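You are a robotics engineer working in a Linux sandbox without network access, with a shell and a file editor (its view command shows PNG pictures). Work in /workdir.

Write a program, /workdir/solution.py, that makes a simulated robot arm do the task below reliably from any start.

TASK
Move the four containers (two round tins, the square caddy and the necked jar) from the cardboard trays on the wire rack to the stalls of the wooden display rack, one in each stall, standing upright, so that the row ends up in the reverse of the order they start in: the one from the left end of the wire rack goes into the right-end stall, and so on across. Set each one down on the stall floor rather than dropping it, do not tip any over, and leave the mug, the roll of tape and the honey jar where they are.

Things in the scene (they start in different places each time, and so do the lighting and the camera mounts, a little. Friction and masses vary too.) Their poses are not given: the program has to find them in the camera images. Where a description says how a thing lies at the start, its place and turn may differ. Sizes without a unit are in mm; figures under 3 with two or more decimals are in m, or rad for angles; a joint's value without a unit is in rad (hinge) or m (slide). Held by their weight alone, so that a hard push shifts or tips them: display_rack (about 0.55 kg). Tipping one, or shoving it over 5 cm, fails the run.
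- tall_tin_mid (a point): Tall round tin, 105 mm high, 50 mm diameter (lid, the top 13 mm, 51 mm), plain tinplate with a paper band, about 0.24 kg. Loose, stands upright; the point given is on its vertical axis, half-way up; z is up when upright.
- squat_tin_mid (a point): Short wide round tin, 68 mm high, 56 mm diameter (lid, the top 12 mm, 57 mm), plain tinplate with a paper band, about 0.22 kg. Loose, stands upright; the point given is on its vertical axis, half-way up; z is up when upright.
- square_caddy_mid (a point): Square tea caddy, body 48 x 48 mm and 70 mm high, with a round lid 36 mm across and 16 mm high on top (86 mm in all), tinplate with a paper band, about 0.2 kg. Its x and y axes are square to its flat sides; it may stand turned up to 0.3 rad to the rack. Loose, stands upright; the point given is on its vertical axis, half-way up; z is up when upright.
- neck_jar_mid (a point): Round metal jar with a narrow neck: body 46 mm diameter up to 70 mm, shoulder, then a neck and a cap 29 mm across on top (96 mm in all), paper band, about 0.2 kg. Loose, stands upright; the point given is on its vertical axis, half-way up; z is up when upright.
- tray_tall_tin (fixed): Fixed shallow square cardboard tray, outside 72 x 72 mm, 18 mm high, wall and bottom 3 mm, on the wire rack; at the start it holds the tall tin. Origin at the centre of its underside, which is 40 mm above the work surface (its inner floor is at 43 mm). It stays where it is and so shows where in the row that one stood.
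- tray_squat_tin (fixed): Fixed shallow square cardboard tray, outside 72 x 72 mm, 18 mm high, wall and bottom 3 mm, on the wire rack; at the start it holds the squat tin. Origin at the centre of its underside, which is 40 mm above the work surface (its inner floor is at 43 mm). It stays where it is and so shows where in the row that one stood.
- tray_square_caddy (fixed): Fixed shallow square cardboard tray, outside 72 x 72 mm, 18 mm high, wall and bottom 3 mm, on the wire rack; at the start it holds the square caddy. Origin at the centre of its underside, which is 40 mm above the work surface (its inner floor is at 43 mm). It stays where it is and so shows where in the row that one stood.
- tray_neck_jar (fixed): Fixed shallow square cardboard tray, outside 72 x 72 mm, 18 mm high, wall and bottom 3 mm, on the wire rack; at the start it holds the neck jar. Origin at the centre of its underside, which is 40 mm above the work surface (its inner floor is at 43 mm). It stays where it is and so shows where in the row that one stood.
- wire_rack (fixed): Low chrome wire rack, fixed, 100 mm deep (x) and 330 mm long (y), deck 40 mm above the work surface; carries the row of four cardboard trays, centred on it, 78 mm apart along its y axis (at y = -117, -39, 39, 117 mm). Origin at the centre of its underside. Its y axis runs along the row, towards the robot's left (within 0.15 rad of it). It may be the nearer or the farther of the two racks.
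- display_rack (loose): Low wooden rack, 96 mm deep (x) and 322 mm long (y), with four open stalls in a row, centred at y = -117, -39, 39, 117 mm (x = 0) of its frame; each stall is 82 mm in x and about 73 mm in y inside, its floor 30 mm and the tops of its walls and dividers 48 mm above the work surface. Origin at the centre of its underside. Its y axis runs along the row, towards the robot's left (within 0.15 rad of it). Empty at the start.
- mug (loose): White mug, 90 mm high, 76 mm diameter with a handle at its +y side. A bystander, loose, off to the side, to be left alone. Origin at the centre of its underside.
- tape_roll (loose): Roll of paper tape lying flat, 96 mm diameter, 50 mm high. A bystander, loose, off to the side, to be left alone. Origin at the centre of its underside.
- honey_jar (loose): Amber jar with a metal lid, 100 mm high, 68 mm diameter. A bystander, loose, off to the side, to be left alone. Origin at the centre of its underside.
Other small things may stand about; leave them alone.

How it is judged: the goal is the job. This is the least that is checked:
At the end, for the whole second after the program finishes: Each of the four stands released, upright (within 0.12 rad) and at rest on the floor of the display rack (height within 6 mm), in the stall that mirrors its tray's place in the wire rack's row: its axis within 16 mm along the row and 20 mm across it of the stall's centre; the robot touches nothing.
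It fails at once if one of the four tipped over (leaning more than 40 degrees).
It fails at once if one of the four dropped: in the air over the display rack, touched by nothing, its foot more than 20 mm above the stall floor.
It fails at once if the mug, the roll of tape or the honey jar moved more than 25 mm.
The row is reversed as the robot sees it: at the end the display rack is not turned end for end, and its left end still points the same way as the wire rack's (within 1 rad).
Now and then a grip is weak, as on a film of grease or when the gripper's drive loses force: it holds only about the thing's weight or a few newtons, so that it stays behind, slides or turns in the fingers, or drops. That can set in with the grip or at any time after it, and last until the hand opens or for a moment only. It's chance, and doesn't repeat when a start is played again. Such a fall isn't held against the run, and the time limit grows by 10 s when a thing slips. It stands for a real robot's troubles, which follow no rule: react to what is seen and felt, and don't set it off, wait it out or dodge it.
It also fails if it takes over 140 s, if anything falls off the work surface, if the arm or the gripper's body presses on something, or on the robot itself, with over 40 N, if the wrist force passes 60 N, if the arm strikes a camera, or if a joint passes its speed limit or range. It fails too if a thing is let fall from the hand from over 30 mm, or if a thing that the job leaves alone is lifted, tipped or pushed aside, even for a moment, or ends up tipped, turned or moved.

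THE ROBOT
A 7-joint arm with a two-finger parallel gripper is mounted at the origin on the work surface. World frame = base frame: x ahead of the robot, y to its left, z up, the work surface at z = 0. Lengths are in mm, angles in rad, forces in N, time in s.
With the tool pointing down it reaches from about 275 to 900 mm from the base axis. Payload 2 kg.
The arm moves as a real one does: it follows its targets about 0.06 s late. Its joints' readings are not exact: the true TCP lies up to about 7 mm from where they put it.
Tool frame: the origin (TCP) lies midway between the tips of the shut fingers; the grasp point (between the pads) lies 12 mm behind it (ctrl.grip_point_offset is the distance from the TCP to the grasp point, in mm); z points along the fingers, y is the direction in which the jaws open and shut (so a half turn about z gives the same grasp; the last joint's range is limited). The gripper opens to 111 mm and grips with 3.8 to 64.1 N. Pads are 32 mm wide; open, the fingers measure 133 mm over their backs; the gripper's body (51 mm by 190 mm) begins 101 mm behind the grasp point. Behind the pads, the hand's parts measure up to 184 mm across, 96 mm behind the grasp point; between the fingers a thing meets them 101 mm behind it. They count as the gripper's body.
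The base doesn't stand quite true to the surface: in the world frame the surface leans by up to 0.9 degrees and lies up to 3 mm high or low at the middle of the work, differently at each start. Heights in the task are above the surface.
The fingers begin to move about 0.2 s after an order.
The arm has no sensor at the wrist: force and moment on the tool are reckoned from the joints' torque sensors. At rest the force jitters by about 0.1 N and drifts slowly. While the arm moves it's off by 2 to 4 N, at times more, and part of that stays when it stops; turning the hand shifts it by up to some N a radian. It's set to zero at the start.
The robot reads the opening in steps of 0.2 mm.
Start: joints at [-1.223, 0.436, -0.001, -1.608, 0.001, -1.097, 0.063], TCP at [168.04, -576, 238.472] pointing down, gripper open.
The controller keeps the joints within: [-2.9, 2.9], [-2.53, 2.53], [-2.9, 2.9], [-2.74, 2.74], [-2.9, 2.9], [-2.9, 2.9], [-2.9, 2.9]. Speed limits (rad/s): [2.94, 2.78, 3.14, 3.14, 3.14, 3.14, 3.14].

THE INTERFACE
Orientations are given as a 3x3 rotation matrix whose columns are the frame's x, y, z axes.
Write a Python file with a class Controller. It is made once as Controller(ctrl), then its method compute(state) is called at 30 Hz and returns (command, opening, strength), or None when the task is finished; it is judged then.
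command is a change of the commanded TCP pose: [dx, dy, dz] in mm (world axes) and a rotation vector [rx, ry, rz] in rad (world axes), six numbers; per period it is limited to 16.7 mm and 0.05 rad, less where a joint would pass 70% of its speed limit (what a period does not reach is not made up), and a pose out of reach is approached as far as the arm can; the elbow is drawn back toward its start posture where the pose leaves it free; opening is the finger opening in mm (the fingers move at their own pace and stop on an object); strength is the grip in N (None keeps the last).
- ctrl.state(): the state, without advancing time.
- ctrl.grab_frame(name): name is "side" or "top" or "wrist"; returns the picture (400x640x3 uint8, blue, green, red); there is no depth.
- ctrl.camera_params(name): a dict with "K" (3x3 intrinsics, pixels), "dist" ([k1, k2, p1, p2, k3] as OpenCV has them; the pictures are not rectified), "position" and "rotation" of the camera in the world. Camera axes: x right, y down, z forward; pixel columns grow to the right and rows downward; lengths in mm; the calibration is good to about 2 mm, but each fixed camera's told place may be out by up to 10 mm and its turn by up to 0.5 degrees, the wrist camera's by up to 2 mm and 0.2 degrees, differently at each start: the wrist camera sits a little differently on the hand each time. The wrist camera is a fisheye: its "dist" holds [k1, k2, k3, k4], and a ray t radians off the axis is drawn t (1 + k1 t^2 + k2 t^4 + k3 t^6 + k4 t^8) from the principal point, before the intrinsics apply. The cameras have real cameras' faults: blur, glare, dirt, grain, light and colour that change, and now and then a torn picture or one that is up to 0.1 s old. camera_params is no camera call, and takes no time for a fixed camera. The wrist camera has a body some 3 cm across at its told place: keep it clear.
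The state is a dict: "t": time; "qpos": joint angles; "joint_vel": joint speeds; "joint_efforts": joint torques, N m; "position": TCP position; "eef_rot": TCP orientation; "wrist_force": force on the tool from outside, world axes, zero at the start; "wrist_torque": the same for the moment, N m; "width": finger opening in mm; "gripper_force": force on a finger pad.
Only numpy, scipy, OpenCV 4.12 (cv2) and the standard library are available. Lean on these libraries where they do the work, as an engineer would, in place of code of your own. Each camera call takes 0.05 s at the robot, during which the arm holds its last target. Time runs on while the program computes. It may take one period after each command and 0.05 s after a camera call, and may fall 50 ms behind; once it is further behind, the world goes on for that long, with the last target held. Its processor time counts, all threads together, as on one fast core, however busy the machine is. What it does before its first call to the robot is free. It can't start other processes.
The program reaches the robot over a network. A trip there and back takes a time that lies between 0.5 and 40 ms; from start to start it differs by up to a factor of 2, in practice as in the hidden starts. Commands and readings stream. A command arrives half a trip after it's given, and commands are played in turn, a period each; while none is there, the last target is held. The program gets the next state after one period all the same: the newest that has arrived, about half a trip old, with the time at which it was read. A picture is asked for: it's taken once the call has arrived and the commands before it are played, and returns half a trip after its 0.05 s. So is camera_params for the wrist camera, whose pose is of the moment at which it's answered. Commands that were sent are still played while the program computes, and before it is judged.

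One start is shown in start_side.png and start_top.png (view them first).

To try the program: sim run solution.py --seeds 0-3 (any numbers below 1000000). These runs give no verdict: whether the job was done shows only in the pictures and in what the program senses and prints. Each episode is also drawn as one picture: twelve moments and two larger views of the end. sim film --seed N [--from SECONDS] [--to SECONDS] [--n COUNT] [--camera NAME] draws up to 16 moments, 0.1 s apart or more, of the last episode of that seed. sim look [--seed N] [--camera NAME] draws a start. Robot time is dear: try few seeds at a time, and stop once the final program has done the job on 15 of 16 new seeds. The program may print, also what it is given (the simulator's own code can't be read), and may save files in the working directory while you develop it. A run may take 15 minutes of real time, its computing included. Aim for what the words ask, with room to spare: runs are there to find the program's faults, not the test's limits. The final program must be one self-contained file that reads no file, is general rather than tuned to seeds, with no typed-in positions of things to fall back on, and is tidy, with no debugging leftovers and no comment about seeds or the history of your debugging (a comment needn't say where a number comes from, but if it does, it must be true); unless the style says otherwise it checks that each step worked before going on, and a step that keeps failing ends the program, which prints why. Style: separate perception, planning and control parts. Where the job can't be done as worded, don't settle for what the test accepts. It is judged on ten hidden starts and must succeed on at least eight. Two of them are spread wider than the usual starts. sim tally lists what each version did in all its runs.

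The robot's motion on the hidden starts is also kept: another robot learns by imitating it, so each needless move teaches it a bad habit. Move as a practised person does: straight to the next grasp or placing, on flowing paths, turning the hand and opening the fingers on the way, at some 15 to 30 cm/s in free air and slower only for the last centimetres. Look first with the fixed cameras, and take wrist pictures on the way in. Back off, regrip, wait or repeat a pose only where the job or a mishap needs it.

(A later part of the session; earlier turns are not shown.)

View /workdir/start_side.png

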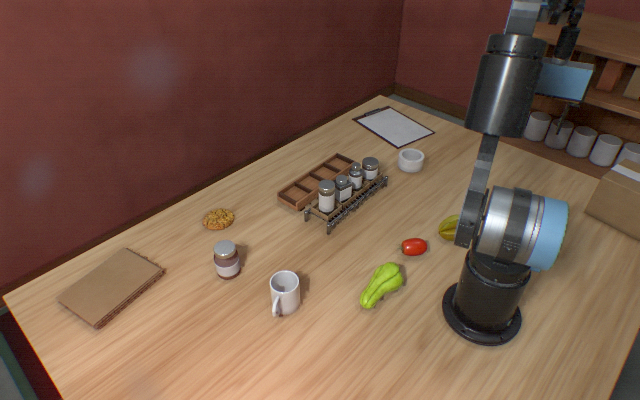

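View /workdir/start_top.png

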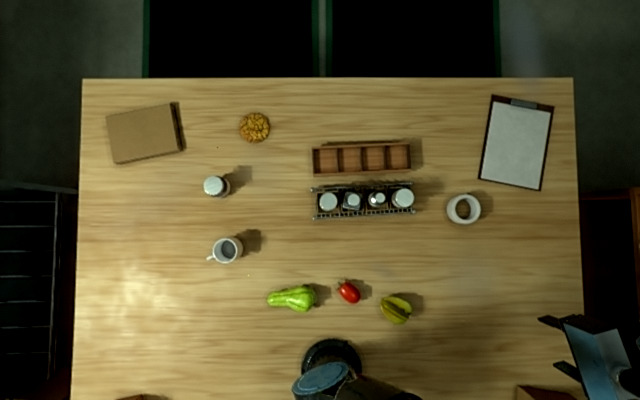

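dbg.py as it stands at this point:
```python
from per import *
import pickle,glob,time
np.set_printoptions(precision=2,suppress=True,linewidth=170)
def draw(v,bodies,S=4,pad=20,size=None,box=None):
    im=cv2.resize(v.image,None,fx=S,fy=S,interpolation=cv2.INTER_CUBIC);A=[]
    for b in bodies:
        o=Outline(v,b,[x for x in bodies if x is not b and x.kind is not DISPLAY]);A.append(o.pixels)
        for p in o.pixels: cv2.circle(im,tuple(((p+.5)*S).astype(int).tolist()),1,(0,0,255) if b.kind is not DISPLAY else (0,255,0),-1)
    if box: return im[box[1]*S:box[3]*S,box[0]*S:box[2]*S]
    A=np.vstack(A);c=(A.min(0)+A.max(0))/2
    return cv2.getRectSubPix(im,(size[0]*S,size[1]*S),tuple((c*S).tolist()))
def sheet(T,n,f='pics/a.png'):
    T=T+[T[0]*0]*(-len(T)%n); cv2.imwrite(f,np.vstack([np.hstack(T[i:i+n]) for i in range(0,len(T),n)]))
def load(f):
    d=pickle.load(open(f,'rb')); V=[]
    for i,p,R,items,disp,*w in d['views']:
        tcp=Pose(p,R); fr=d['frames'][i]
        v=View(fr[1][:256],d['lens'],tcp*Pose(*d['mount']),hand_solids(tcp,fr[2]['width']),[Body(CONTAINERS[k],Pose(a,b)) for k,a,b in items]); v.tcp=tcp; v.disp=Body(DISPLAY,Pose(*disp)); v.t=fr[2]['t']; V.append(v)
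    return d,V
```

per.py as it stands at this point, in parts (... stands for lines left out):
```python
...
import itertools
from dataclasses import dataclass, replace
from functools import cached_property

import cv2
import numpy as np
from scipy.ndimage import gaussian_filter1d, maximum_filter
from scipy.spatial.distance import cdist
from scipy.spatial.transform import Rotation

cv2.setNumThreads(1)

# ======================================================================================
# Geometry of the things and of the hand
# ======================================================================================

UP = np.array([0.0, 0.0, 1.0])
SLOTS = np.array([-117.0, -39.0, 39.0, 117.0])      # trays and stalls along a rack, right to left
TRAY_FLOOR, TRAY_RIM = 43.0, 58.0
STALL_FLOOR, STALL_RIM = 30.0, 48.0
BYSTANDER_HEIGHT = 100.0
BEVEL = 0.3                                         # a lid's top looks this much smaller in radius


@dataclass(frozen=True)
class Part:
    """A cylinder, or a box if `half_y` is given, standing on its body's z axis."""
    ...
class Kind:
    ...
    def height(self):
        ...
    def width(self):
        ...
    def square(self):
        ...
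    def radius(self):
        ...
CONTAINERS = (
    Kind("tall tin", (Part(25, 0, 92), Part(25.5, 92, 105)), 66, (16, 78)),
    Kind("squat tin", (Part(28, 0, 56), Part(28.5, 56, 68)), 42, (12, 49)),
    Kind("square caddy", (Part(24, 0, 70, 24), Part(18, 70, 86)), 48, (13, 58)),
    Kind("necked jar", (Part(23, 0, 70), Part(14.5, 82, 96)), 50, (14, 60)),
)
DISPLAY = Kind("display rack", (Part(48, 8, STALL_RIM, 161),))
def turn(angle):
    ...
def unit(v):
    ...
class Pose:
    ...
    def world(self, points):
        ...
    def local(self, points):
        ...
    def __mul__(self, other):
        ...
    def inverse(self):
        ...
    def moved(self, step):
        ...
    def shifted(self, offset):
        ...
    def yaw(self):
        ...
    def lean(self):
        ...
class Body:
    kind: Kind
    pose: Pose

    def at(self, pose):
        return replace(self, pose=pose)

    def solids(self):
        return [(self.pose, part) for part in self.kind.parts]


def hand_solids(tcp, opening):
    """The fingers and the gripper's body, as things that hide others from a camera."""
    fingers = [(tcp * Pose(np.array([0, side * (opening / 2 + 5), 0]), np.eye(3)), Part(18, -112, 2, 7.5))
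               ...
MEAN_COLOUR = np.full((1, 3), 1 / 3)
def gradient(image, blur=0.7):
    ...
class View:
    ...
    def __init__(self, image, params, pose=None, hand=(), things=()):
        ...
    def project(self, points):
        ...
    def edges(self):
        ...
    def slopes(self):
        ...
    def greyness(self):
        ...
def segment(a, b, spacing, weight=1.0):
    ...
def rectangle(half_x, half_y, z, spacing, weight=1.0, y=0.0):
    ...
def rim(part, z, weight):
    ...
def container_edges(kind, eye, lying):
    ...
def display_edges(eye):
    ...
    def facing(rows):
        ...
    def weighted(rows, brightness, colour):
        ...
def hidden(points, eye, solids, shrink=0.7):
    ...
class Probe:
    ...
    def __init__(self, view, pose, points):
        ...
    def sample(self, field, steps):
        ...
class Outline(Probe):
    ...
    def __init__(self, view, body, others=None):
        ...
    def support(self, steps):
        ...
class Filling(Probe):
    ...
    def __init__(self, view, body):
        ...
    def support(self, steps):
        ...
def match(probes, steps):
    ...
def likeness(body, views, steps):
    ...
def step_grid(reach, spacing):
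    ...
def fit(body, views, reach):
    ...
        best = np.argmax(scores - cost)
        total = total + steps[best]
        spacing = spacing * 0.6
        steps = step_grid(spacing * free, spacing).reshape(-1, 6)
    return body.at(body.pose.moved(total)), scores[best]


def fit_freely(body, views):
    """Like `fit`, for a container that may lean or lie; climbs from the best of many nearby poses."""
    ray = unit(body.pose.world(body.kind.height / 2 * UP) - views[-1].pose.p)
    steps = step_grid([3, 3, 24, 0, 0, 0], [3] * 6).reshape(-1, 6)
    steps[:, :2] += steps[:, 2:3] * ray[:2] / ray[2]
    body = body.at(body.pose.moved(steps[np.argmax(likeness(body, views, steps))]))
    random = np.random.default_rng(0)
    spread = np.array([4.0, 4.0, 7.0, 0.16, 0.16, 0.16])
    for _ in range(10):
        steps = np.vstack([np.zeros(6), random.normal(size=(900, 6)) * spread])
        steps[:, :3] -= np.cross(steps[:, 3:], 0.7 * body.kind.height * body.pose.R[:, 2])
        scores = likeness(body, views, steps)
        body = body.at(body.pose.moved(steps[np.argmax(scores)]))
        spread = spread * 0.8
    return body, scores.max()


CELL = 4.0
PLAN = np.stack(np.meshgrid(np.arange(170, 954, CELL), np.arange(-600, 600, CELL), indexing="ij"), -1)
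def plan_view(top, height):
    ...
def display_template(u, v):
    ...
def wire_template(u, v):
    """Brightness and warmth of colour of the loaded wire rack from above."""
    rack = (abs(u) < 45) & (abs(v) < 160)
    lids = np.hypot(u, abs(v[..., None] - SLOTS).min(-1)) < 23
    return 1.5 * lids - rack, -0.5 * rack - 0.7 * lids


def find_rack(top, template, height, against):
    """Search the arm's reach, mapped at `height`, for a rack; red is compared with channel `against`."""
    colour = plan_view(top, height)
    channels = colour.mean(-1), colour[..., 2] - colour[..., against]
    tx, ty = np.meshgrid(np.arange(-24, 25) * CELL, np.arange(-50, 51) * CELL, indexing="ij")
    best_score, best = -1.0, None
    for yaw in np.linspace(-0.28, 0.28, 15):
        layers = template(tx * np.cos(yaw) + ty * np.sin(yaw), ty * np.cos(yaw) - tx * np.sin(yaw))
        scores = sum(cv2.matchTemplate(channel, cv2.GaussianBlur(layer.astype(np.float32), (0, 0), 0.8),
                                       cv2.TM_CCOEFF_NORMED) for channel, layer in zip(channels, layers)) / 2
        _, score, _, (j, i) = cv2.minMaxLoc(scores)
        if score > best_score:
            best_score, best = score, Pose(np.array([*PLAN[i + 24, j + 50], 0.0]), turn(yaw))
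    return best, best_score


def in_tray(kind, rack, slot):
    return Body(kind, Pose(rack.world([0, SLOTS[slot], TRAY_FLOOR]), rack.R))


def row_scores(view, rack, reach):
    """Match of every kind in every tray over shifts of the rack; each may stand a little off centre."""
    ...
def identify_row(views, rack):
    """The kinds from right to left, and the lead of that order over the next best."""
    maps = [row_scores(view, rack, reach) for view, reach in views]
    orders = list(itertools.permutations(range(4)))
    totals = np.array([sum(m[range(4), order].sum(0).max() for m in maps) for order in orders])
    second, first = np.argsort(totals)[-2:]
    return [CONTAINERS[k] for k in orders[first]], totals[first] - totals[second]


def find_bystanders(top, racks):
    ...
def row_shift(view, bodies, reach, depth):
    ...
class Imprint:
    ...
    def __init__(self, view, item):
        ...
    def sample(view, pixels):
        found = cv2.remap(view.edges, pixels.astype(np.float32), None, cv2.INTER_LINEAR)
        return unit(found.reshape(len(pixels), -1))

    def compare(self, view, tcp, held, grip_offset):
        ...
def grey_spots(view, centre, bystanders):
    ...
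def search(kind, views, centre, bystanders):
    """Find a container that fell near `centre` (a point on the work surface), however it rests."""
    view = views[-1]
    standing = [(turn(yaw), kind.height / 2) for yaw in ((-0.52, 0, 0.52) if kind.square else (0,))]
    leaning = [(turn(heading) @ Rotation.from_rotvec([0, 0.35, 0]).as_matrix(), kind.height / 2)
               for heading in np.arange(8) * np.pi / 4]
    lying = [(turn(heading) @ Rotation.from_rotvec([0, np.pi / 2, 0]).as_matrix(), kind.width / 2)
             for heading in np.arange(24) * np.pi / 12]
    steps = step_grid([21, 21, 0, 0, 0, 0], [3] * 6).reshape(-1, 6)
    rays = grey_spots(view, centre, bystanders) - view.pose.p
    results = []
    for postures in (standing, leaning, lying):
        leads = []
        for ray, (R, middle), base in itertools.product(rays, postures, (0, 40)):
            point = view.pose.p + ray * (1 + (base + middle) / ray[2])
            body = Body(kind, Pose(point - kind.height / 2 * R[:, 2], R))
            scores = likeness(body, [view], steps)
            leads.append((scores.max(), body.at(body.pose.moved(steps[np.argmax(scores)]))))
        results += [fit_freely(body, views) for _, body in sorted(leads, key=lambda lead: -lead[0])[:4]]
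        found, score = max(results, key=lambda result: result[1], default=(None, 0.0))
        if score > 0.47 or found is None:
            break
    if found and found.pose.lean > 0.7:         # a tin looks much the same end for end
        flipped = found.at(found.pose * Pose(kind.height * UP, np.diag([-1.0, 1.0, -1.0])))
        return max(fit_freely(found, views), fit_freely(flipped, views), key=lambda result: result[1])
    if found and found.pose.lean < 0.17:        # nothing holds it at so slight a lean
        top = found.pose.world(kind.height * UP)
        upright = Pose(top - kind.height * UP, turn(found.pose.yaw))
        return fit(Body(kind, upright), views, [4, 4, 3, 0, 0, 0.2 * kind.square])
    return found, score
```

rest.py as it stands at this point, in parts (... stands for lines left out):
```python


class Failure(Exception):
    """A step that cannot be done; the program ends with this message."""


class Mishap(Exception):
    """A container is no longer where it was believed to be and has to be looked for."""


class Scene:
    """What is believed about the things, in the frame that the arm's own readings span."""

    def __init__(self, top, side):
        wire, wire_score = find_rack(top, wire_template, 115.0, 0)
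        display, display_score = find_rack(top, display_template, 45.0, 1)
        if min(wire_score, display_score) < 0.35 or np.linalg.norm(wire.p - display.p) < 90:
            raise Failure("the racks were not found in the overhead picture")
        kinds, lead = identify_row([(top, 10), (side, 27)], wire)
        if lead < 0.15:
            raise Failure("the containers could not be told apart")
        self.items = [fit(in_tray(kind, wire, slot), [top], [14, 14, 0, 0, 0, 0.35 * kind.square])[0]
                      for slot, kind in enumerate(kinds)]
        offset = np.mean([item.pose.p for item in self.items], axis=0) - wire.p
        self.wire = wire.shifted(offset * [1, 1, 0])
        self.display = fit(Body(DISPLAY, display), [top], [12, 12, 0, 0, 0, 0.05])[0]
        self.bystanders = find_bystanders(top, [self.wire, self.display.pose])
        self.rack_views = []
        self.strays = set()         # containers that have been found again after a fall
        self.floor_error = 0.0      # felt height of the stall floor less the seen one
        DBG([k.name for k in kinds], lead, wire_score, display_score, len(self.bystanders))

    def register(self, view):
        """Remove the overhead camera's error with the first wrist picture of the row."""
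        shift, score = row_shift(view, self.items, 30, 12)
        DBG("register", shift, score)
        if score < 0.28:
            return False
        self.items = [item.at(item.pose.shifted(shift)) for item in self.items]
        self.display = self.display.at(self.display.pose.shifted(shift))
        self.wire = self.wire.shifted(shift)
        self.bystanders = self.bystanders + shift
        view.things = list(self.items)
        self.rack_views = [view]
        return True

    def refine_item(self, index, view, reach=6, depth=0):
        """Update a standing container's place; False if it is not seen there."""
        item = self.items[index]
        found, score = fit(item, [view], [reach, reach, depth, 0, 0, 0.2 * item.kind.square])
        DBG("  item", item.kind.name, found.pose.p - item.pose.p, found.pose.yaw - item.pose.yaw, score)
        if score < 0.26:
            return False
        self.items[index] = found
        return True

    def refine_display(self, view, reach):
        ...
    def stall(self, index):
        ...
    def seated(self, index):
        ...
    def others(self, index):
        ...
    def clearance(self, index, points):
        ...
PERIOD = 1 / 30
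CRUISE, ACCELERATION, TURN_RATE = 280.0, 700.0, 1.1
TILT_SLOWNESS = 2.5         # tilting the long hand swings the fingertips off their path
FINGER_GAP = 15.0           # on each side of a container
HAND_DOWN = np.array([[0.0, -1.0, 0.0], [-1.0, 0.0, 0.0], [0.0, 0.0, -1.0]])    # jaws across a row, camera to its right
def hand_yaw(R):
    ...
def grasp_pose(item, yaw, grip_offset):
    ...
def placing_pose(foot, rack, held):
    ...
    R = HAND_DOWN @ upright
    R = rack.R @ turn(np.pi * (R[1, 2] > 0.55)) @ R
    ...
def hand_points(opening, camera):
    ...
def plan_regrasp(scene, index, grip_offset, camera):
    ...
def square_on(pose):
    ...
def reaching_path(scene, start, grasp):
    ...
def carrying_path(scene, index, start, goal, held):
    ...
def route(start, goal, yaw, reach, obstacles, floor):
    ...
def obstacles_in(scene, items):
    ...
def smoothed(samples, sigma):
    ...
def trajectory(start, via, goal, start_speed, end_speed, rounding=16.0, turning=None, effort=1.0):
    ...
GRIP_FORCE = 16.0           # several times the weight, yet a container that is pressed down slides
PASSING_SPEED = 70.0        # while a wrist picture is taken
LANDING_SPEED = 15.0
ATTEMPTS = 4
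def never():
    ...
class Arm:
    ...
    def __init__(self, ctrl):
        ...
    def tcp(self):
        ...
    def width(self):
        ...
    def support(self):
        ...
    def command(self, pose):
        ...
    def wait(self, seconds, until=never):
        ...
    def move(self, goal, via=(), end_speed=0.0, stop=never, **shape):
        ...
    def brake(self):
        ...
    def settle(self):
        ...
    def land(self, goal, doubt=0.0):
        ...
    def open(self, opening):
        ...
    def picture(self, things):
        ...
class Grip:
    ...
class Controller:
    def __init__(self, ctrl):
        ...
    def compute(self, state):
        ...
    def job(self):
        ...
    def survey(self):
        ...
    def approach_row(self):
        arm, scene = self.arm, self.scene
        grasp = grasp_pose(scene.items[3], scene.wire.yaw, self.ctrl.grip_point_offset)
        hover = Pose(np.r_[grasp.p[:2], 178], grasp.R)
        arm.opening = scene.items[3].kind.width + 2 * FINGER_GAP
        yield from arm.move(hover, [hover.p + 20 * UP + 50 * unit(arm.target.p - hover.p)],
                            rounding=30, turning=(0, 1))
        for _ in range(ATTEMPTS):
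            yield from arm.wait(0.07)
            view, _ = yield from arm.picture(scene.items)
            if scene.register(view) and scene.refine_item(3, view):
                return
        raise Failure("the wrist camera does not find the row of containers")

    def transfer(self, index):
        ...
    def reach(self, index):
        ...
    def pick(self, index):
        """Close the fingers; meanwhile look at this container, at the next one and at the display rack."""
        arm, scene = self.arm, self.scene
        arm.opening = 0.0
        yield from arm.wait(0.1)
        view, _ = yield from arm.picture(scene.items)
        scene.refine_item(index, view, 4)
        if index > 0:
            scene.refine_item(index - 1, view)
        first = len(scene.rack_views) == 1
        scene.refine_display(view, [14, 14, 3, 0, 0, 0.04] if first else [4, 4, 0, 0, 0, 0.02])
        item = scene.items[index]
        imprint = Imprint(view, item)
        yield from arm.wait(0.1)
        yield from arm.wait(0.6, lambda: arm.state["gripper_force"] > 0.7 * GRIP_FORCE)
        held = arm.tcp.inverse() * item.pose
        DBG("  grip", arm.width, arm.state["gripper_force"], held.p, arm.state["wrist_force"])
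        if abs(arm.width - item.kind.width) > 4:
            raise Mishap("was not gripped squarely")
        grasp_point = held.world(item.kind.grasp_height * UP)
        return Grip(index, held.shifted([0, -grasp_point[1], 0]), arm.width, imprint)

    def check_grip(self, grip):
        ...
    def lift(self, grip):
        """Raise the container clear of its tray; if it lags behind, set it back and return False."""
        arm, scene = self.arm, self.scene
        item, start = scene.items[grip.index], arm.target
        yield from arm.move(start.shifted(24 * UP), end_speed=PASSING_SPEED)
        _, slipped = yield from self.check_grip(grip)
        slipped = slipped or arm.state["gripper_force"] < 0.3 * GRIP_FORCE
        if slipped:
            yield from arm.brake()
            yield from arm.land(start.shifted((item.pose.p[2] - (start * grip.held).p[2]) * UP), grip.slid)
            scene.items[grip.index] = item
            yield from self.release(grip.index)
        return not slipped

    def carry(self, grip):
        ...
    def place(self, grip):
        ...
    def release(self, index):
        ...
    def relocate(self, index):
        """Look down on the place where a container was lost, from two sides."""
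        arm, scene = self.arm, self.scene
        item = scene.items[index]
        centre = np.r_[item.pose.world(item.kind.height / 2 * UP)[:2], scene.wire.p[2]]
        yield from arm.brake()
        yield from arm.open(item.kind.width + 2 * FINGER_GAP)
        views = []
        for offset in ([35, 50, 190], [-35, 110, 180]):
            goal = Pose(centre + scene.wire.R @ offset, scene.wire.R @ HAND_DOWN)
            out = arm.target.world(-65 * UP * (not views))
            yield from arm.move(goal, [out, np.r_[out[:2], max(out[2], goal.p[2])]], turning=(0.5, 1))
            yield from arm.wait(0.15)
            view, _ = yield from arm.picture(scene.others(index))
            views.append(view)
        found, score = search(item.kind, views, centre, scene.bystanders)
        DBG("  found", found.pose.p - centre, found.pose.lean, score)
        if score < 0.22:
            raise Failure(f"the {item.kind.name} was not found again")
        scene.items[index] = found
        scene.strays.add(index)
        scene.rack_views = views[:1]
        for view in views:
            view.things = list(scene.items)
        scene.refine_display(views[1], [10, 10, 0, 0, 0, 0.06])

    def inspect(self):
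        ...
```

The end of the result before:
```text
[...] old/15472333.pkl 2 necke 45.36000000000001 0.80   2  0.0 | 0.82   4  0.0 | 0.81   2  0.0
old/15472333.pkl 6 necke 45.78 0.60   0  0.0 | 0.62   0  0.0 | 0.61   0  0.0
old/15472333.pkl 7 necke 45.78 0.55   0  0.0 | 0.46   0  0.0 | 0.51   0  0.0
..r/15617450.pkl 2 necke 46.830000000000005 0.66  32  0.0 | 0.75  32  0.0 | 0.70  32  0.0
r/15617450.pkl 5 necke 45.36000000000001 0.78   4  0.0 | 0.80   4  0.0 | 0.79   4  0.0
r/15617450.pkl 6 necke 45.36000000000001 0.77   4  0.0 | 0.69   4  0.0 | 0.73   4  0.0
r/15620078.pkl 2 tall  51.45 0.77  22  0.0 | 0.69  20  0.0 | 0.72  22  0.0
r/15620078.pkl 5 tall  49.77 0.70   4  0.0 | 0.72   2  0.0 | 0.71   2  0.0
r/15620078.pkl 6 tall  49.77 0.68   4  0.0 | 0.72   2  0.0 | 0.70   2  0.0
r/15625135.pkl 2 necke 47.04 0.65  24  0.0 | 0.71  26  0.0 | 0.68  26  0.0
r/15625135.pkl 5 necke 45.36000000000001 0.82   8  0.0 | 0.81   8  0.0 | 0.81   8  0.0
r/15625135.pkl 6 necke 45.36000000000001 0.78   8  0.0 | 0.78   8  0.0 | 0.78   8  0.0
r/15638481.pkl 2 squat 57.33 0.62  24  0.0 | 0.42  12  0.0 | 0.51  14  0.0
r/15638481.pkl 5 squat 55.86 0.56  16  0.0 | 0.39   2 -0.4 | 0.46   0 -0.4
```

```bash
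cd /workdir; python3 - <<'E'
s=open('per.py').read()
def rep(a,b):
    global s
    assert a in s,a; s=s.replace(a,b)
rep('''        found = cv2.remap(view.edges, pixels.astype(np.float32), None, cv2.INTER_LINEAR)
        return unit(found.reshape(len(pixels), -1))
''','''        found = [cv2.remap(field, pixels.astype(np.float32), None, cv2.INTER_LINEAR)[..., :2]
                 for field in (view.edges, view.slopes)]
        return unit(np.hstack([unit(values.reshape(len(pixels), -1)) for values in found]))
''')
rep('''        results += [fit_freely(body, views) for _, body in sorted(leads, key=lambda lead: -lead[0])[:4]]
''','''        fits = [fit_freely(body, views) for _, body in sorted(leads, key=lambda lead: -lead[0])[:4]]
        results += [(body, score) for body, score in fits if -10 < body.lowest - centre[2] < TRAY_RIM + 6]
''')
rep('''    def solids(self):
        return [(self.pose''','''    @property
    def lowest(self):
        end = min(self.pose.p[2], self.pose.world(self.kind.height * UP)[2])
        return end - self.kind.width / 2 * np.sin(self.pose.lean)

    def solids(self):
        return [(self.pose''')
open('per.py','w').write(s)
s=open('rest.py').read()
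rep("        imprint = Imprint(view, item)\n","")
rep('''        return Grip(index, held.shifted([0, -grasp_point[1], 0]), arm.width, imprint)''','''        held = held.shifted([0, -grasp_point[1], 0])        # the jaws centre it
        view, tcp = yield from arm.picture([])
        return Grip(index, held, arm.width, Imprint(view, item.at(tcp * held)))''')
rep('''            yield from arm.land(start.shifted((item.pose.p[2] - (start * grip.held).p[2]) * UP), grip.slid)
            scene.items[grip.index] = item
''','''            if grip.index not in scene.strays:      # keep off the tray's walls
                off_centre = scene.wire.world([0, SLOTS[grip.index], 0]) - item.pose.p
                item = item.at(item.pose.shifted(off_centre.clip(-8, 8) * [0.5, 0.5, 0]))
            yield from arm.land(start.shifted(item.pose.p - (start * grip.held).p), grip.slid)
            scene.items[grip.index] = item
''')
rep('''        scene.refine_item(index, view, 4)
''','''        scene.refine_item(index, view, 4)
''')
open('rest.py','w').write(s)
E
cat > mk.sh <<'E'
cat per.py rest.py rec.py > dev.py
cat per.py rest.py | grep -v '^ *DBG(' > solution.py
E
sh mk.sh; mv r/* old/; sim run dev.py --seeds 20-27 | grep -v -e drawn -e printed; grep -h -e touch r/*.txt | paste - -;  grep -h -e check r/*.txt | paste - - - -; grep -h -A1 '^\[' r/*.txt; for f in r/*.txt; do tail -n 8 $f | grep stall | paste - - - -; done
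```

```text
seed 20: ran (27.87 s, 0.34 s of it while the program computed)
  peaks (forces smoothed over 0.04 s; joint_speed as a share of its limit): {'wrist_N': 24.72, 'joint_speed': 0.25}
    Done: all four containers stand in their stalls.
    saved r/15778319
seed 21: ran (28.09 s, 0.24 s of it while the program computed)
  peaks (forces smoothed over 0.04 s; joint_speed as a share of its limit): {'wrist_N': 14.29, 'joint_speed': 0.28}
    Done: all four containers stand in their stalls.
    saved r/15772671
seed 22: ran (28.47 s, 0.22 s of it while the program computed)
  peaks (forces smoothed over 0.04 s; joint_speed as a share of its limit): {'wrist_N': 28.34, 'joint_speed': 0.29}
    Done: all four containers stand in their stalls.
    saved r/15775801
seed 23: ran (28.68 s, 0.57 s of it while the program computed)
  peaks (forces smoothed over 0.04 s; joint_speed as a share of its limit): {'wrist_N': 14.28, 'joint_speed': 0.3}
    Done: all four containers stand in their stalls.
    saved r/15778943
seed 24: ran (5.61 s, 0.19 s of it while the program computed)
  peaks (forces smoothed over 0.04 s; joint_speed as a share of its limit): {'wrist_N': 0.99, 'joint_speed': 0.24}
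    Stopped: the wrist camera does not find the row of containers.
    saved r/15785950
seed 25: ran (28.81 s, 0.21 s of it while the program computed)
  peaks (forces smoothed over 0.04 s; joint_speed as a share of its limit): {'wrist_N': 15.52, 'joint_speed': 0.28}
    Done: all four containers stand in their stalls.
    saved r/15829955
seed 26: ran (27.84 s, 0.42 s of it while the program computed)
  peaks (forces smoothed over 0.04 s; joint_speed as a share of its limit): {'wrist_N': 15.96, 'joint_speed': 0.29}
    Done: all four containers stand in their stalls.
    saved r/15832469
seed 27: ran (30.26 s, 0.41 s of it while the program computed)
  peaks (forces smoothed over 0.04 s; joint_speed as a share of its limit): {'wrist_N': 26.47, 'joint_speed': 0.25}
    Done: all four containers stand in their stalls.
    saved r/15835445
8 run
  touch [ 0.1 -0.1 -0.6] False [ 0.7  0.9  0.9 12.3]	  touch [-0.  -0.1 -1.2] False [-0.1 -0.8 -0.8  8. ]
  touch [ 0.  -0.1 -1.7] False [ 1.1  0.9  1.  13.4]	  touch [ 0.1 -0.2 -1.6] False [-0.4 -0.6 -0.7 11.9]
  touch [ 0.4 -0.8  2.4] False [-0.4 -0.8 -0.5 31.3]	  touch [ 0.7 -0.1  0.4] False [-1.2 -1.4 -1.1 16.5]
  touch [ 0.3 -0.6 -0.2] False [-1.8 -2.2 -1.6 28.9]	  touch [ 0.3 -0.4 -0.3] False [ 0.2  0.1 -0.3  8.9]
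  touch [ 0.5 -0.4  3. ] False [-0.6 -0.5 -0.4 14.4]	  touch [ 0.1 -0.5 -1.5] False [-0.4 -0.3 -0.4 19.5]
  touch [ 0.2 -0.4 -1.9] False [ 1.5  1.5  1.1 27.3]	  touch [ 0.1 -0.6 -1.4] False [-0.2 -0.5 -0.3 22.3]
  touch [ 0.5 -0.6  3.5] False [0.8 1.1 1.4 6.9]	  touch [ 0.2 -0.3 -0.1] False [-2.7 -1.9 -2.9 15.3]
  touch [ 0.1 -0.7 -1.1] False [-0.4 -0.9 -0.6  5.1]	  touch [ 0.1 -0.6 -0.4] False [ 1.7  1.1  0.8 11.2]
  touch [ 0.3 -0.2  1.5] False [ 1.3  1.6  1.2 12.2]	  touch [ 0.2 -0.1  0.2] False [-0.4 -0.6 -0.1 10.2]
  touch [ 0.1 -0.1 -0.5] False [1.4 1.2 1.  9.5]	  touch [ 0.1 -0.2 -0.8] False [ 1.6  1.2  0.9 17.6]
  touch [ 0.3 -0.5  0.5] False [ 0.  -0.4 -0.6 13.2]	  touch [ 0.3 -0.1 -0.6] False [-1.  -0.6  0.  12.8]
  touch [ 0.2 -0.5 -0.8] False [-3.6 -3.6 -3.4  6.8]	  touch [ 0.2 -0.5 -1. ] False [-2.2 -2.1  1.5 18.7]
  touch [ 0.  -0.  -4.3] False [ 0.8  1.4  1.5 18.5]	  touch [0.4 0.4 0.5] False [-1.  -1.2 -1.2 24.8]
  touch [0.6 0.3 1.8] False [-0.5 -0.8 -0.4 31.1]	  touch [0.4 0.2 2.2] False [ 0.7  0.8  0.6 17.8]
  check 0.96 0.00 0.00 45.57 15.96	  check 0.80 0.00 0.00 45.57 15.96	  check 0.88 0.00 0.00 55.86 15.96	  check 0.85 0.00 0.00 55.86 15.96
  check 0.94 0.00 0.00 48.72 15.65	  check 0.86 0.00 0.00 48.72 15.65	  check 0.89 0.00 0.00 49.98 15.96	  check 0.79 0.00 0.00 49.98 15.96
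  check 0.95 0.00 0.00 47.88 15.97	  check 0.77 0.00 0.00 47.88 15.97	  check 0.74 0.00 0.00 49.77 16.00	  check 0.69 0.00 0.00 49.77 16.00
  check 0.91 0.00 0.00 55.86 15.99	  check 0.85 0.00 0.00 55.86 15.98	  check 0.94 0.00 0.00 45.36 15.99	  check 0.74 0.00 0.00 45.36 15.99
  check 0.96 2.00 0.00 45.36 16.00	  check 0.92 0.00 0.00 45.36 16.00	  check 0.95 0.00 0.00 55.86 15.99	  check 0.95 0.00 0.00 55.86 15.99
  check 0.97 0.00 0.00 49.98 15.97	  check 0.96 0.00 0.00 49.98 15.97	  check 0.88 0.00 0.00 48.09 15.96	  check 0.84 4.00 0.00 47.88 16.00
  check 0.83 0.00 0.00 55.86 17.11	  check 0.83 0.00 0.00 55.86 17.11	  check 0.96 0.00 0.00 49.77 15.99	  check 0.94 0.00 0.00 49.77 15.99
  check 0.94 0.00 0.00 48.30 15.86	  check 0.91 0.00 0.00 48.30 15.86	  check 0.89 2.00 0.00 45.36 16.00	  check 0.85 2.00 0.00 45.36 16.00
  check 0.96 0.00 0.00 45.78 15.97	  check 0.89 0.00 0.00 45.78 15.97	  check 0.98 0.00 0.00 49.98 15.97	  check 0.92 0.00 0.00 49.98 15.96
  check 0.94 0.00 0.00 55.86 16.07	  check 0.87 0.00 0.00 55.86 16.07	  check 0.70 2.00 0.00 48.09 15.94	  check 0.63 2.00 0.00 48.09 15.94
  check 0.97 0.00 0.00 48.51 15.74	  check 0.92 0.00 0.00 48.51 15.74	  check 0.95 0.00 0.00 45.78 16.00	  check 0.93 0.00 0.00 45.78 16.00
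  check 0.97 0.00 0.00 49.77 16.00	  check 0.90 0.00 0.00 49.77 16.00	  check 0.95 0.00 0.00 55.86 16.00	  check 0.77 2.00 0.00 55.86 16.00
  check 0.98 0.00 0.00 45.78 15.99	  check 0.73 0.00 0.00 45.78 15.99	  check 0.94 0.00 0.00 48.30 15.81	  check 0.84 0.00 0.00 48.30 15.81
  check 0.98 0.00 0.00 49.98 15.98	  check 0.94 0.00 0.00 49.98 15.97	  check 0.88 4.00 0.00 55.86 16.00	  check 0.88 0.00 0.00 55.86 16.00
['tall tin', 'square caddy', 'squat tin', 'necked jar'] 0.50 0.64 0.70 72
register [-6. -5.  0.] 0.54
--
['necked jar', 'squat tin', 'tall tin', 'square caddy'] 0.63 0.64 0.69 126
register [ 4.  9. -2.] 0.50
--
['square caddy', 'tall tin', 'squat tin', 'necked jar'] 0.50 0.68 0.66 89
register [ 2. 13.  0.] 0.51
--
['necked jar', 'square caddy', 'tall tin', 'squat tin'] 0.59 0.59 0.68 47
register [ 0. 10.  4.] 0.48
--
['square caddy', 'necked jar', 'squat tin', 'tall tin'] 0.53 0.65 0.87 88
register [12. -9.  0.] 0.39
--
['square caddy', 'squat tin', 'tall tin', 'necked jar'] 0.51 0.67 0.74 120
register [9. 7. 4.] 0.50
--
['squat tin', 'tall tin', 'necked jar', 'square caddy'] 0.47 0.70 0.79 45
register [15.  2. -2.] 0.55
--
['squat tin', 'tall tin', 'square caddy', 'necked jar'] 0.49 0.46 0.64 83
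register [-8.  9.  0.] 0.48
  in stall [0.3 3.2 3.3] 0.00	  in stall [0.8 0.7 2.4] 0.00	  in stall [1.2 3.2 1.2] 0.00	  in stall [1.3 0.4 0. ] 0.00
  in stall [ 0.4 -0.5  0.7] 0.00	  in stall [ 0.4 -1.6  0.7] 0.00	  in stall [-0.1 -1.8  0.4] 0.00	  in stall [ 0.5 -2.   0. ] 0.00
  in stall [ 0.4 -0.1  2.7] 0.00	  in stall [ 0.1 -0.9  1.5] 0.00	  in stall [-0.2 -0.3  0. ] 0.00	  in stall [-0.9 -1.7  0. ] 0.00
  in stall [-1.2 -0.3  1.3] 0.00	  in stall [-0.   0.4  1.2] 0.00	  in stall [ 1.5 -0.5  0.4] 0.00	  in stall [-0.2 -2.   0. ] 0.00
  in stall [1.7 1.5 0.9] 0.00	  in stall [1.3 0.9 1. ] 0.00	  in stall [1.  0.1 0.6] 0.00	  in stall [ 1.9 -1.8  0. ] 0.00
  in stall [0.5 3.4 1.8] 0.00	  in stall [1.7 3.3 1.3] 0.00	  in stall [1.4 0.8 0.7] 0.00	  in stall [ 1.2 -0.5  0. ] 0.00
  in stall [-2.2 -3.6 -1.3] 0.00	  in stall [-1.9  1.3 -1.2] 0.00	  in stall [-1.1 -0.5  0. ] 0.00	  in stall [-0.8  0.8  0. ] 0.00
```

```bash
cd /workdir; cat r/15785950.txt; cat > v13.py <<'E'
from dbg import *
d,V=load('r/15785950.pkl')
sheet([draw(v,v.things,4,box=(250,50,390,250)) for v in (V[0],V[1],V[-1])],3)
E
python3 v13.py
```

View /workdir/pics/a.png

```text
['square caddy', 'necked jar', 'squat tin', 'tall tin'] 0.53 0.65 0.87 88
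register [12. -9.  0.] 0.39
  item tall tin [-1.5 -1.7  0. ] 0.00 0.20
register [-1.  1.  2.] 0.38
  item tall tin [-0.7 -0.9  0. ] 0.00 0.19
register [1. 0. 0.] 0.39
  item tall tin [-1.5 -0.8  0. ] 0.00 0.19
register [0. 0. 0.] 0.39
  item tall tin [-1.3 -0.3  0. ] 0.00 0.18
```

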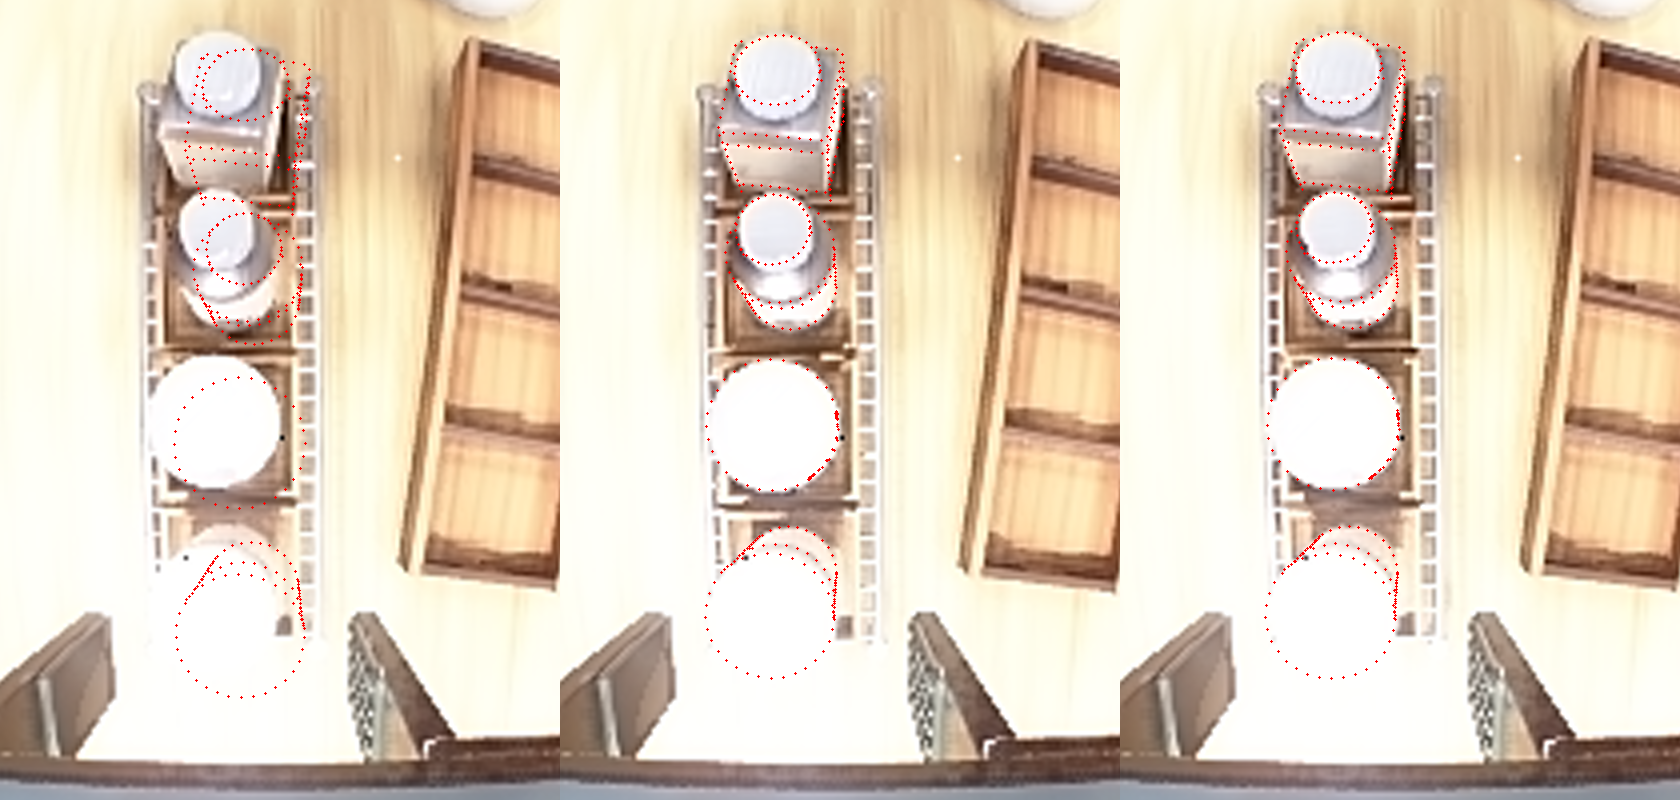

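```bash
cd /workdir; cat r/*.txt old/150*.txt old/151*.txt | grep ' item' | awk '{print $NF,$2}' | sort -n | head -14 | paste - - - - - - -; cat r/*.txt old/15*.txt | grep ' rack' | awk '{print $NF}' | sort -n | head -8 | paste -s; cat r/*.txt old/15*.txt | grep '^\[' | awk '{print $(NF-3),$(NF-2),$(NF-1),$NF}' | sort -n | uniq| head -4
python3 - <<'E'
s=open('per.py').read()
def rep(a,b):
    global s
    assert a in s,a; s=s.replace(a,b)
rep('''def fit_freely''','''def washed_out(body, view):
    """The share of a body's outline that is lost in glare."""
    darkest = cv2.erode(view.image.min(-1), np.ones((3, 3)))
    return np.mean(Outline(view, body).sample(darkest, np.zeros((1, 6))) > 244)


def fit_freely''')
open('per.py','w').write(s)
s=open('rest.py').read()
rep('''        if score < 0.26:
            return False
        self.items[index] = found
        return True
''','''        if score > 0.26:
            self.items[index] = found
            return True
        return score > 0.26 * (1 - washed_out(item, view)) - 0.02
''')
rep('False if it is not seen there.','False if the picture shows that it is not there.')
rep("            if scene.register(view) and scene.refine_item(3, view):\n","            if scene.register(view):\n                scene.refine_item(3, view)\n")
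rep('''        found, score = search(item.kind, views, centre, scene.bystanders)
''','''        found, score = fit(item, views, [8, 8, 0, 0, 0, 0.2 * item.kind.square])
        if score < 0.33 or item.lowest > centre[2] + TRAY_RIM:
            found, score = search(item.kind, views, centre, scene.bystanders)
''')
rep('        DBG("  found", found.pose.p - centre, found.pose.lean, score)','        DBG("  found", found and (found.pose.p - centre, found.pose.lean), score)')
open('rest.py','w').write(s)
E
sed -i 's/darkest = cv2.erode(view.image.min(-1), np.ones((3, 3)))/darkest = cv2.erode(np.minimum.reduce(cv2.split(view.image)), np.ones((3, 3)))/' per.py
cat > v14.py <<'E'
from dbg import *
d,V=load('r/15785950.pkl'); print([washed_out(b,V[-1]) for b in V[-1].things])
T=[]
for f in sorted(glob.glob('d/p*.pkl')):
    d=pickle.load(open(f,'rb')); top=View(*d['top'])
    dp,s1=find_rack(top,display_template,45,1); w,s2=find_rack(top,wire_template,115,0)
    P=find_bystanders(top,[w,dp]); im=top.image.copy()
    for p in top.project(P+80*UP): cv2.circle(im,tuple(p.round().astype(int).tolist()),0,(0,0,255))
    T.append(im[90:290,170:490])
sheet(T,6)
E
python3 v14.py
```

View /workdir/pics/a.png

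```text
0.18 tall	0.19 tall	0.19 tall	0.20 tall	0.34 necked	0.35 necked	0.36 tall
0.37 square	0.37 tall	0.38 square	0.38 square	0.39 necked	0.39 necked	0.39 necked
0.28	0.29	0.32	0.32	0.32	0.32	0.32	0.33
0.31 0.55 0.55 163
0.43 0.73 0.81 99
0.45 0.46 0.68 676
0.46 0.70 0.73 155
[np.float64(0.0), np.float64(0.0), np.float64(0.0), np.float64(0.17582417582417584)]
Traceback (most recent call last):
  File "/workdir/v14.py", line 8, in <module>
    for p in top.project(P+80*UP): cv2.circle(im,tuple(p.round().astype(int).tolist()),0,(0,0,255))
             ~~~~~~~~~~~^^^^^^^^^
  File "/workdir/per.py", line 172, in project
    return pixels.reshape(*np.shape(points)[:-1], 2)
           ^^^^^^^^^^^^^^
AttributeError: 'NoneType' object has no attribute 'reshape'
```

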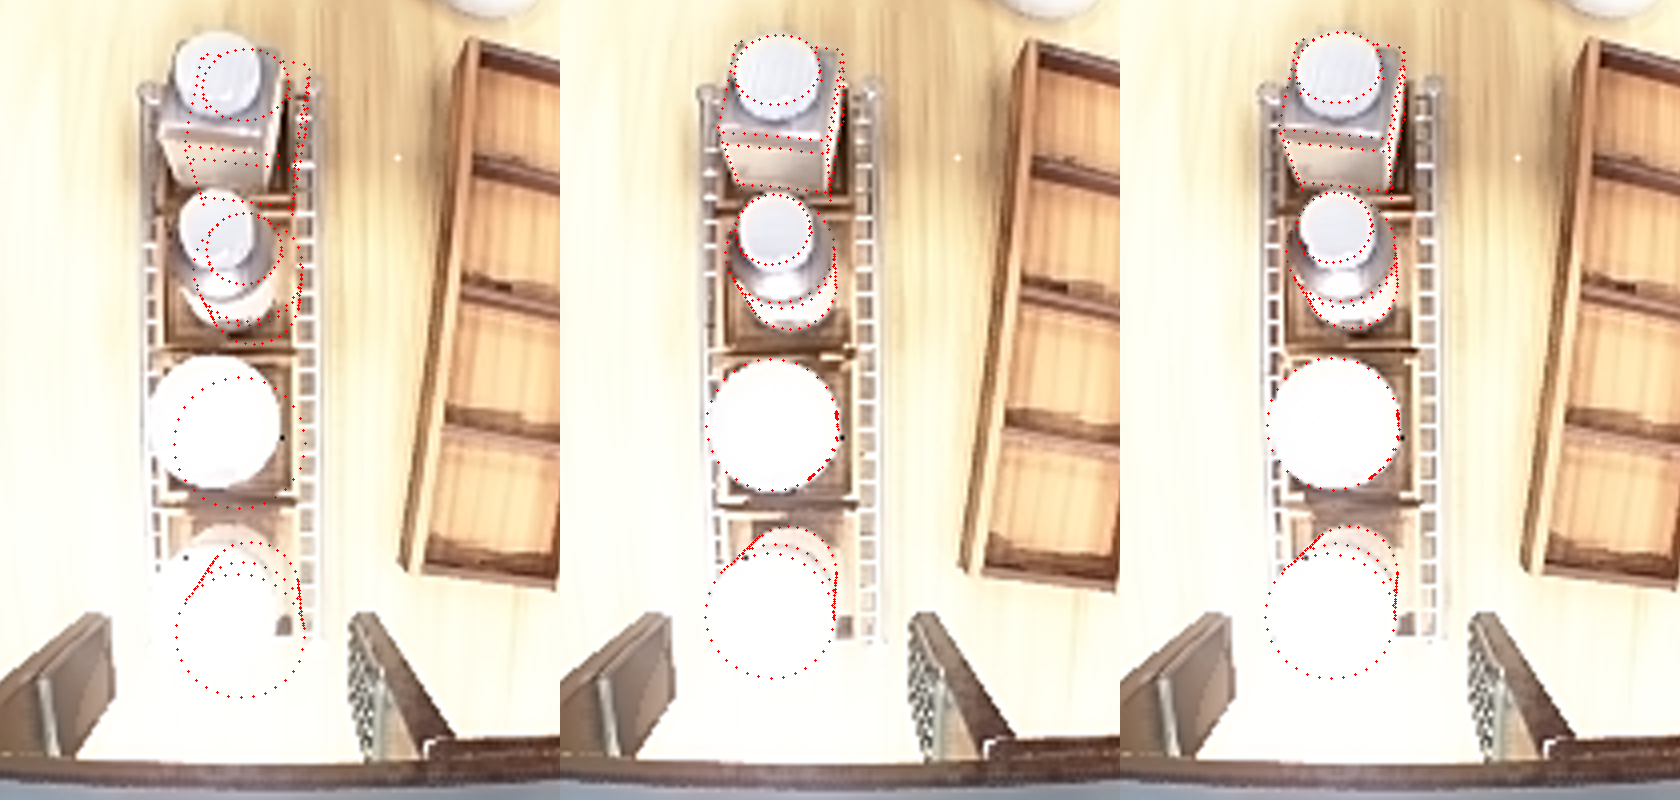

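```bash
cd /workdir; python3 - <<'E'
s=open('per.py').read()
def rep(a,b):
    global s
    assert a in s,a; s=s.replace(a,b)
def cut(a,b,new):
    global s
    i=s.index(a); j=s.index(b,i); s=s[:i]+new+s[j:]
rep("> 244)","> 220)")
cut("def find_rack","def in_tray",'''def rack_candidates(top, template, height, against):
    """The best place for a rack in the overhead picture and its close rivals, with their scores.

    The picture is mapped at `height`, and its red is compared with the colour channel `against`.
    """
    colour = plan_view(top, height)
    channels = colour.mean(-1), colour[..., 2] - colour[..., against]
    tx, ty = np.meshgrid(np.arange(-24, 25) * CELL, np.arange(-50, 51) * CELL, indexing="ij")
    yaws = np.linspace(-0.28, 0.28, 15)
    scores = []
    for yaw in yaws:
        layers = template(tx * np.cos(yaw) + ty * np.sin(yaw), ty * np.cos(yaw) - tx * np.sin(yaw))
        layers = [cv2.GaussianBlur(layer.astype(np.float32), (0, 0), 0.8) for layer in layers]
        scores.append(sum(cv2.matchTemplate(*pair, cv2.TM_CCOEFF_NORMED) for pair in zip(channels, layers)) / 2)
    best, turns = np.max(scores, axis=0), np.argmax(scores, axis=0)
    peaks = (best == maximum_filter(best, 19)) & (best > max(0.3, best.max() - 0.1))
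    return [(Pose(np.r_[PLAN[i + 24, j + 50], 0.0], turn(yaws[turns[i, j]])), best[i, j])
            for i, j in np.argwhere(peaks)]


''')
rep('''"""The kinds from right to left, and the lead of that order over the next best."""''','''"""The kinds from right to left, the mean score of that order, and its lead over the next best."""''')
rep("in orders[first]], totals[first] - totals[second]","in orders[first]], totals[first] / (4 * len(views)), totals[first] - totals[second]")
s+='''

def find_row(top, side):
    """The wire rack's pose and its containers from right to left, as the overhead camera places them."""
    options = []
    for rack, score in rack_candidates(top, wire_template, 115.0, 0):
        kinds, agreement, lead = identify_row([(top, 12), (side, 27)], rack)
        DBG("wire", rack.p, score, agreement, lead)
        options.append((score + 2 * agreement, rack, kinds, lead))
    if not options:
        raise Failure("the wire rack was not found in the overhead picture")
    _, rack, kinds, lead = max(options, key=lambda option: option[0])
    if lead < 0.1:
        raise Failure("the containers could not be told apart")
    items = [fit(in_tray(kind, rack, slot), [top], [14, 14, 0, 0, 0, 0.35 * kind.square])[0]
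             for slot, kind in enumerate(kinds)]
    offset = np.mean([item.pose.p for item in items], axis=0) - rack.p
    return rack.shifted(offset * [1, 1, 0]), items


def find_display(top, wire):
    options = []
    for rack, score in rack_candidates(top, display_template, 45.0, 1):
        if abs(wire.local(rack.p)[0]) > 70:
            body, agreement = fit(Body(DISPLAY, rack), [top], [12, 12, 0, 0, 0, 0.05])
            DBG("display", rack.p, score, agreement)
            options.append((score + agreement, body))
    if not options:
        raise Failure("the display rack was not found in the overhead picture")
    return max(options, key=lambda option: option[0])[1]
'''
open('per.py','w').write(s)
s=open('rest.py').read()
cut("        wire, wire_score","        self.bystanders","        self.wire, self.items = find_row(top, side)\n        self.display = find_display(top, self.wire)\n")
cut("        DBG([k.name","\n    def register",'        DBG([i.kind.name for i in self.items], len(self.bystanders))\n')
cut("class Failure","class Scene","")
open('rest.py','w').write(s)
s=open('per.py').read()
rep("cv2.setNumThreads(1)\n",'''cv2.setNumThreads(1)


class Failure(Exception):
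    """A step that cannot be done; the program ends with this message."""


class Mishap(Exception):
    """A container is no longer where it was believed to be and has to be looked for."""

''')
open('per.py','w').write(s)
E
cat > v14.py <<'E'
from dbg import *
import per
L=[]
per.DBG=lambda *a:L.append(' '.join('%.2f'%x if isinstance(x,(float,np.floating)) else str(x) for x in a))
d,V=load('r/15785950.pkl'); print([washed_out(b,V[-1]) for b in V[-1].things])
T=[]
for f in sorted(glob.glob('d/p*.pkl'))+['old/15272312.pkl']+glob.glob('r/*.pkl')[:5]:
    d=pickle.load(open(f,'rb'))
    top,side=(View(*d['top']),View(*d['side'])) if 'top' in d else [View(x[1],x[3]) for x in d['frames'][:2]]
    L.clear();w,it=find_row(top,side); dp=find_display(top,w).pose
    if len(L)>2: print(L)
    P=find_bystanders(top,[w,dp]); im=top.image.copy()
    if len(P):
      for p in top.project(P+80*UP): cv2.circle(im,tuple(p.round().astype(int).tolist()),0,(0,0,255))
    for r in (w,dp): cv2.polylines(im,[top.project(r.world([[50,163,48],[-50,163,48],[-50,-163,48],[50,-163,48]])).round().astype('i4')],True,(0,255,0))
    T.append(im[90:290,170:490])
sheet(T,6)
E
python3 v14.py
```

View /workdir/pics/a.png

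```text
[np.float64(0.05673758865248227), np.float64(0.06140350877192982), np.float64(0.045454545454545456), np.float64(0.45054945054945056)]
['wire [554. 172.   0.] 0.55 0.46 0.33', 'display [386. 168.   0.] 0.54 0.25', 'display [774. 204.   0.] 0.44 0.08', 'display [782. 280.   0.] 0.46 0.15']
['wire [470.  28.   0.] 0.58 0.50 0.46', 'display [ 518. -308.    0.] 0.48 0.26', 'display [626.  80.   0.] 0.55 0.47', 'display [ 842. -256.    0.] 0.47 0.14', 'display [846. 160.   0.] 0.51 0.13']
['wire [626. 188.   0.] 0.68 0.49 0.55', 'display [422.  20.   0.] 0.73 0.43', 'display [430.  92.   0.] 0.79 0.55']
['wire [ 562. -216.    0.] 0.51 0.37 0.20', 'wire [ 566. -136.    0.] 0.60 0.47 0.48', 'display [418. -52.   0.] 0.78 0.42']
['wire [654.  44.   0.] 0.68 0.51 0.62', 'display [458.  84.   0.] 0.76 0.39', 'display [458. 160.   0.] 0.68 0.36']
['wire [570.  32.   0.] 0.55 0.49 0.60', 'display [ 406. -104.    0.] 0.62 0.37', 'display [822. 136.   0.] 0.56 0.26', 'display [854. -16.   0.] 0.55 0.16']
```

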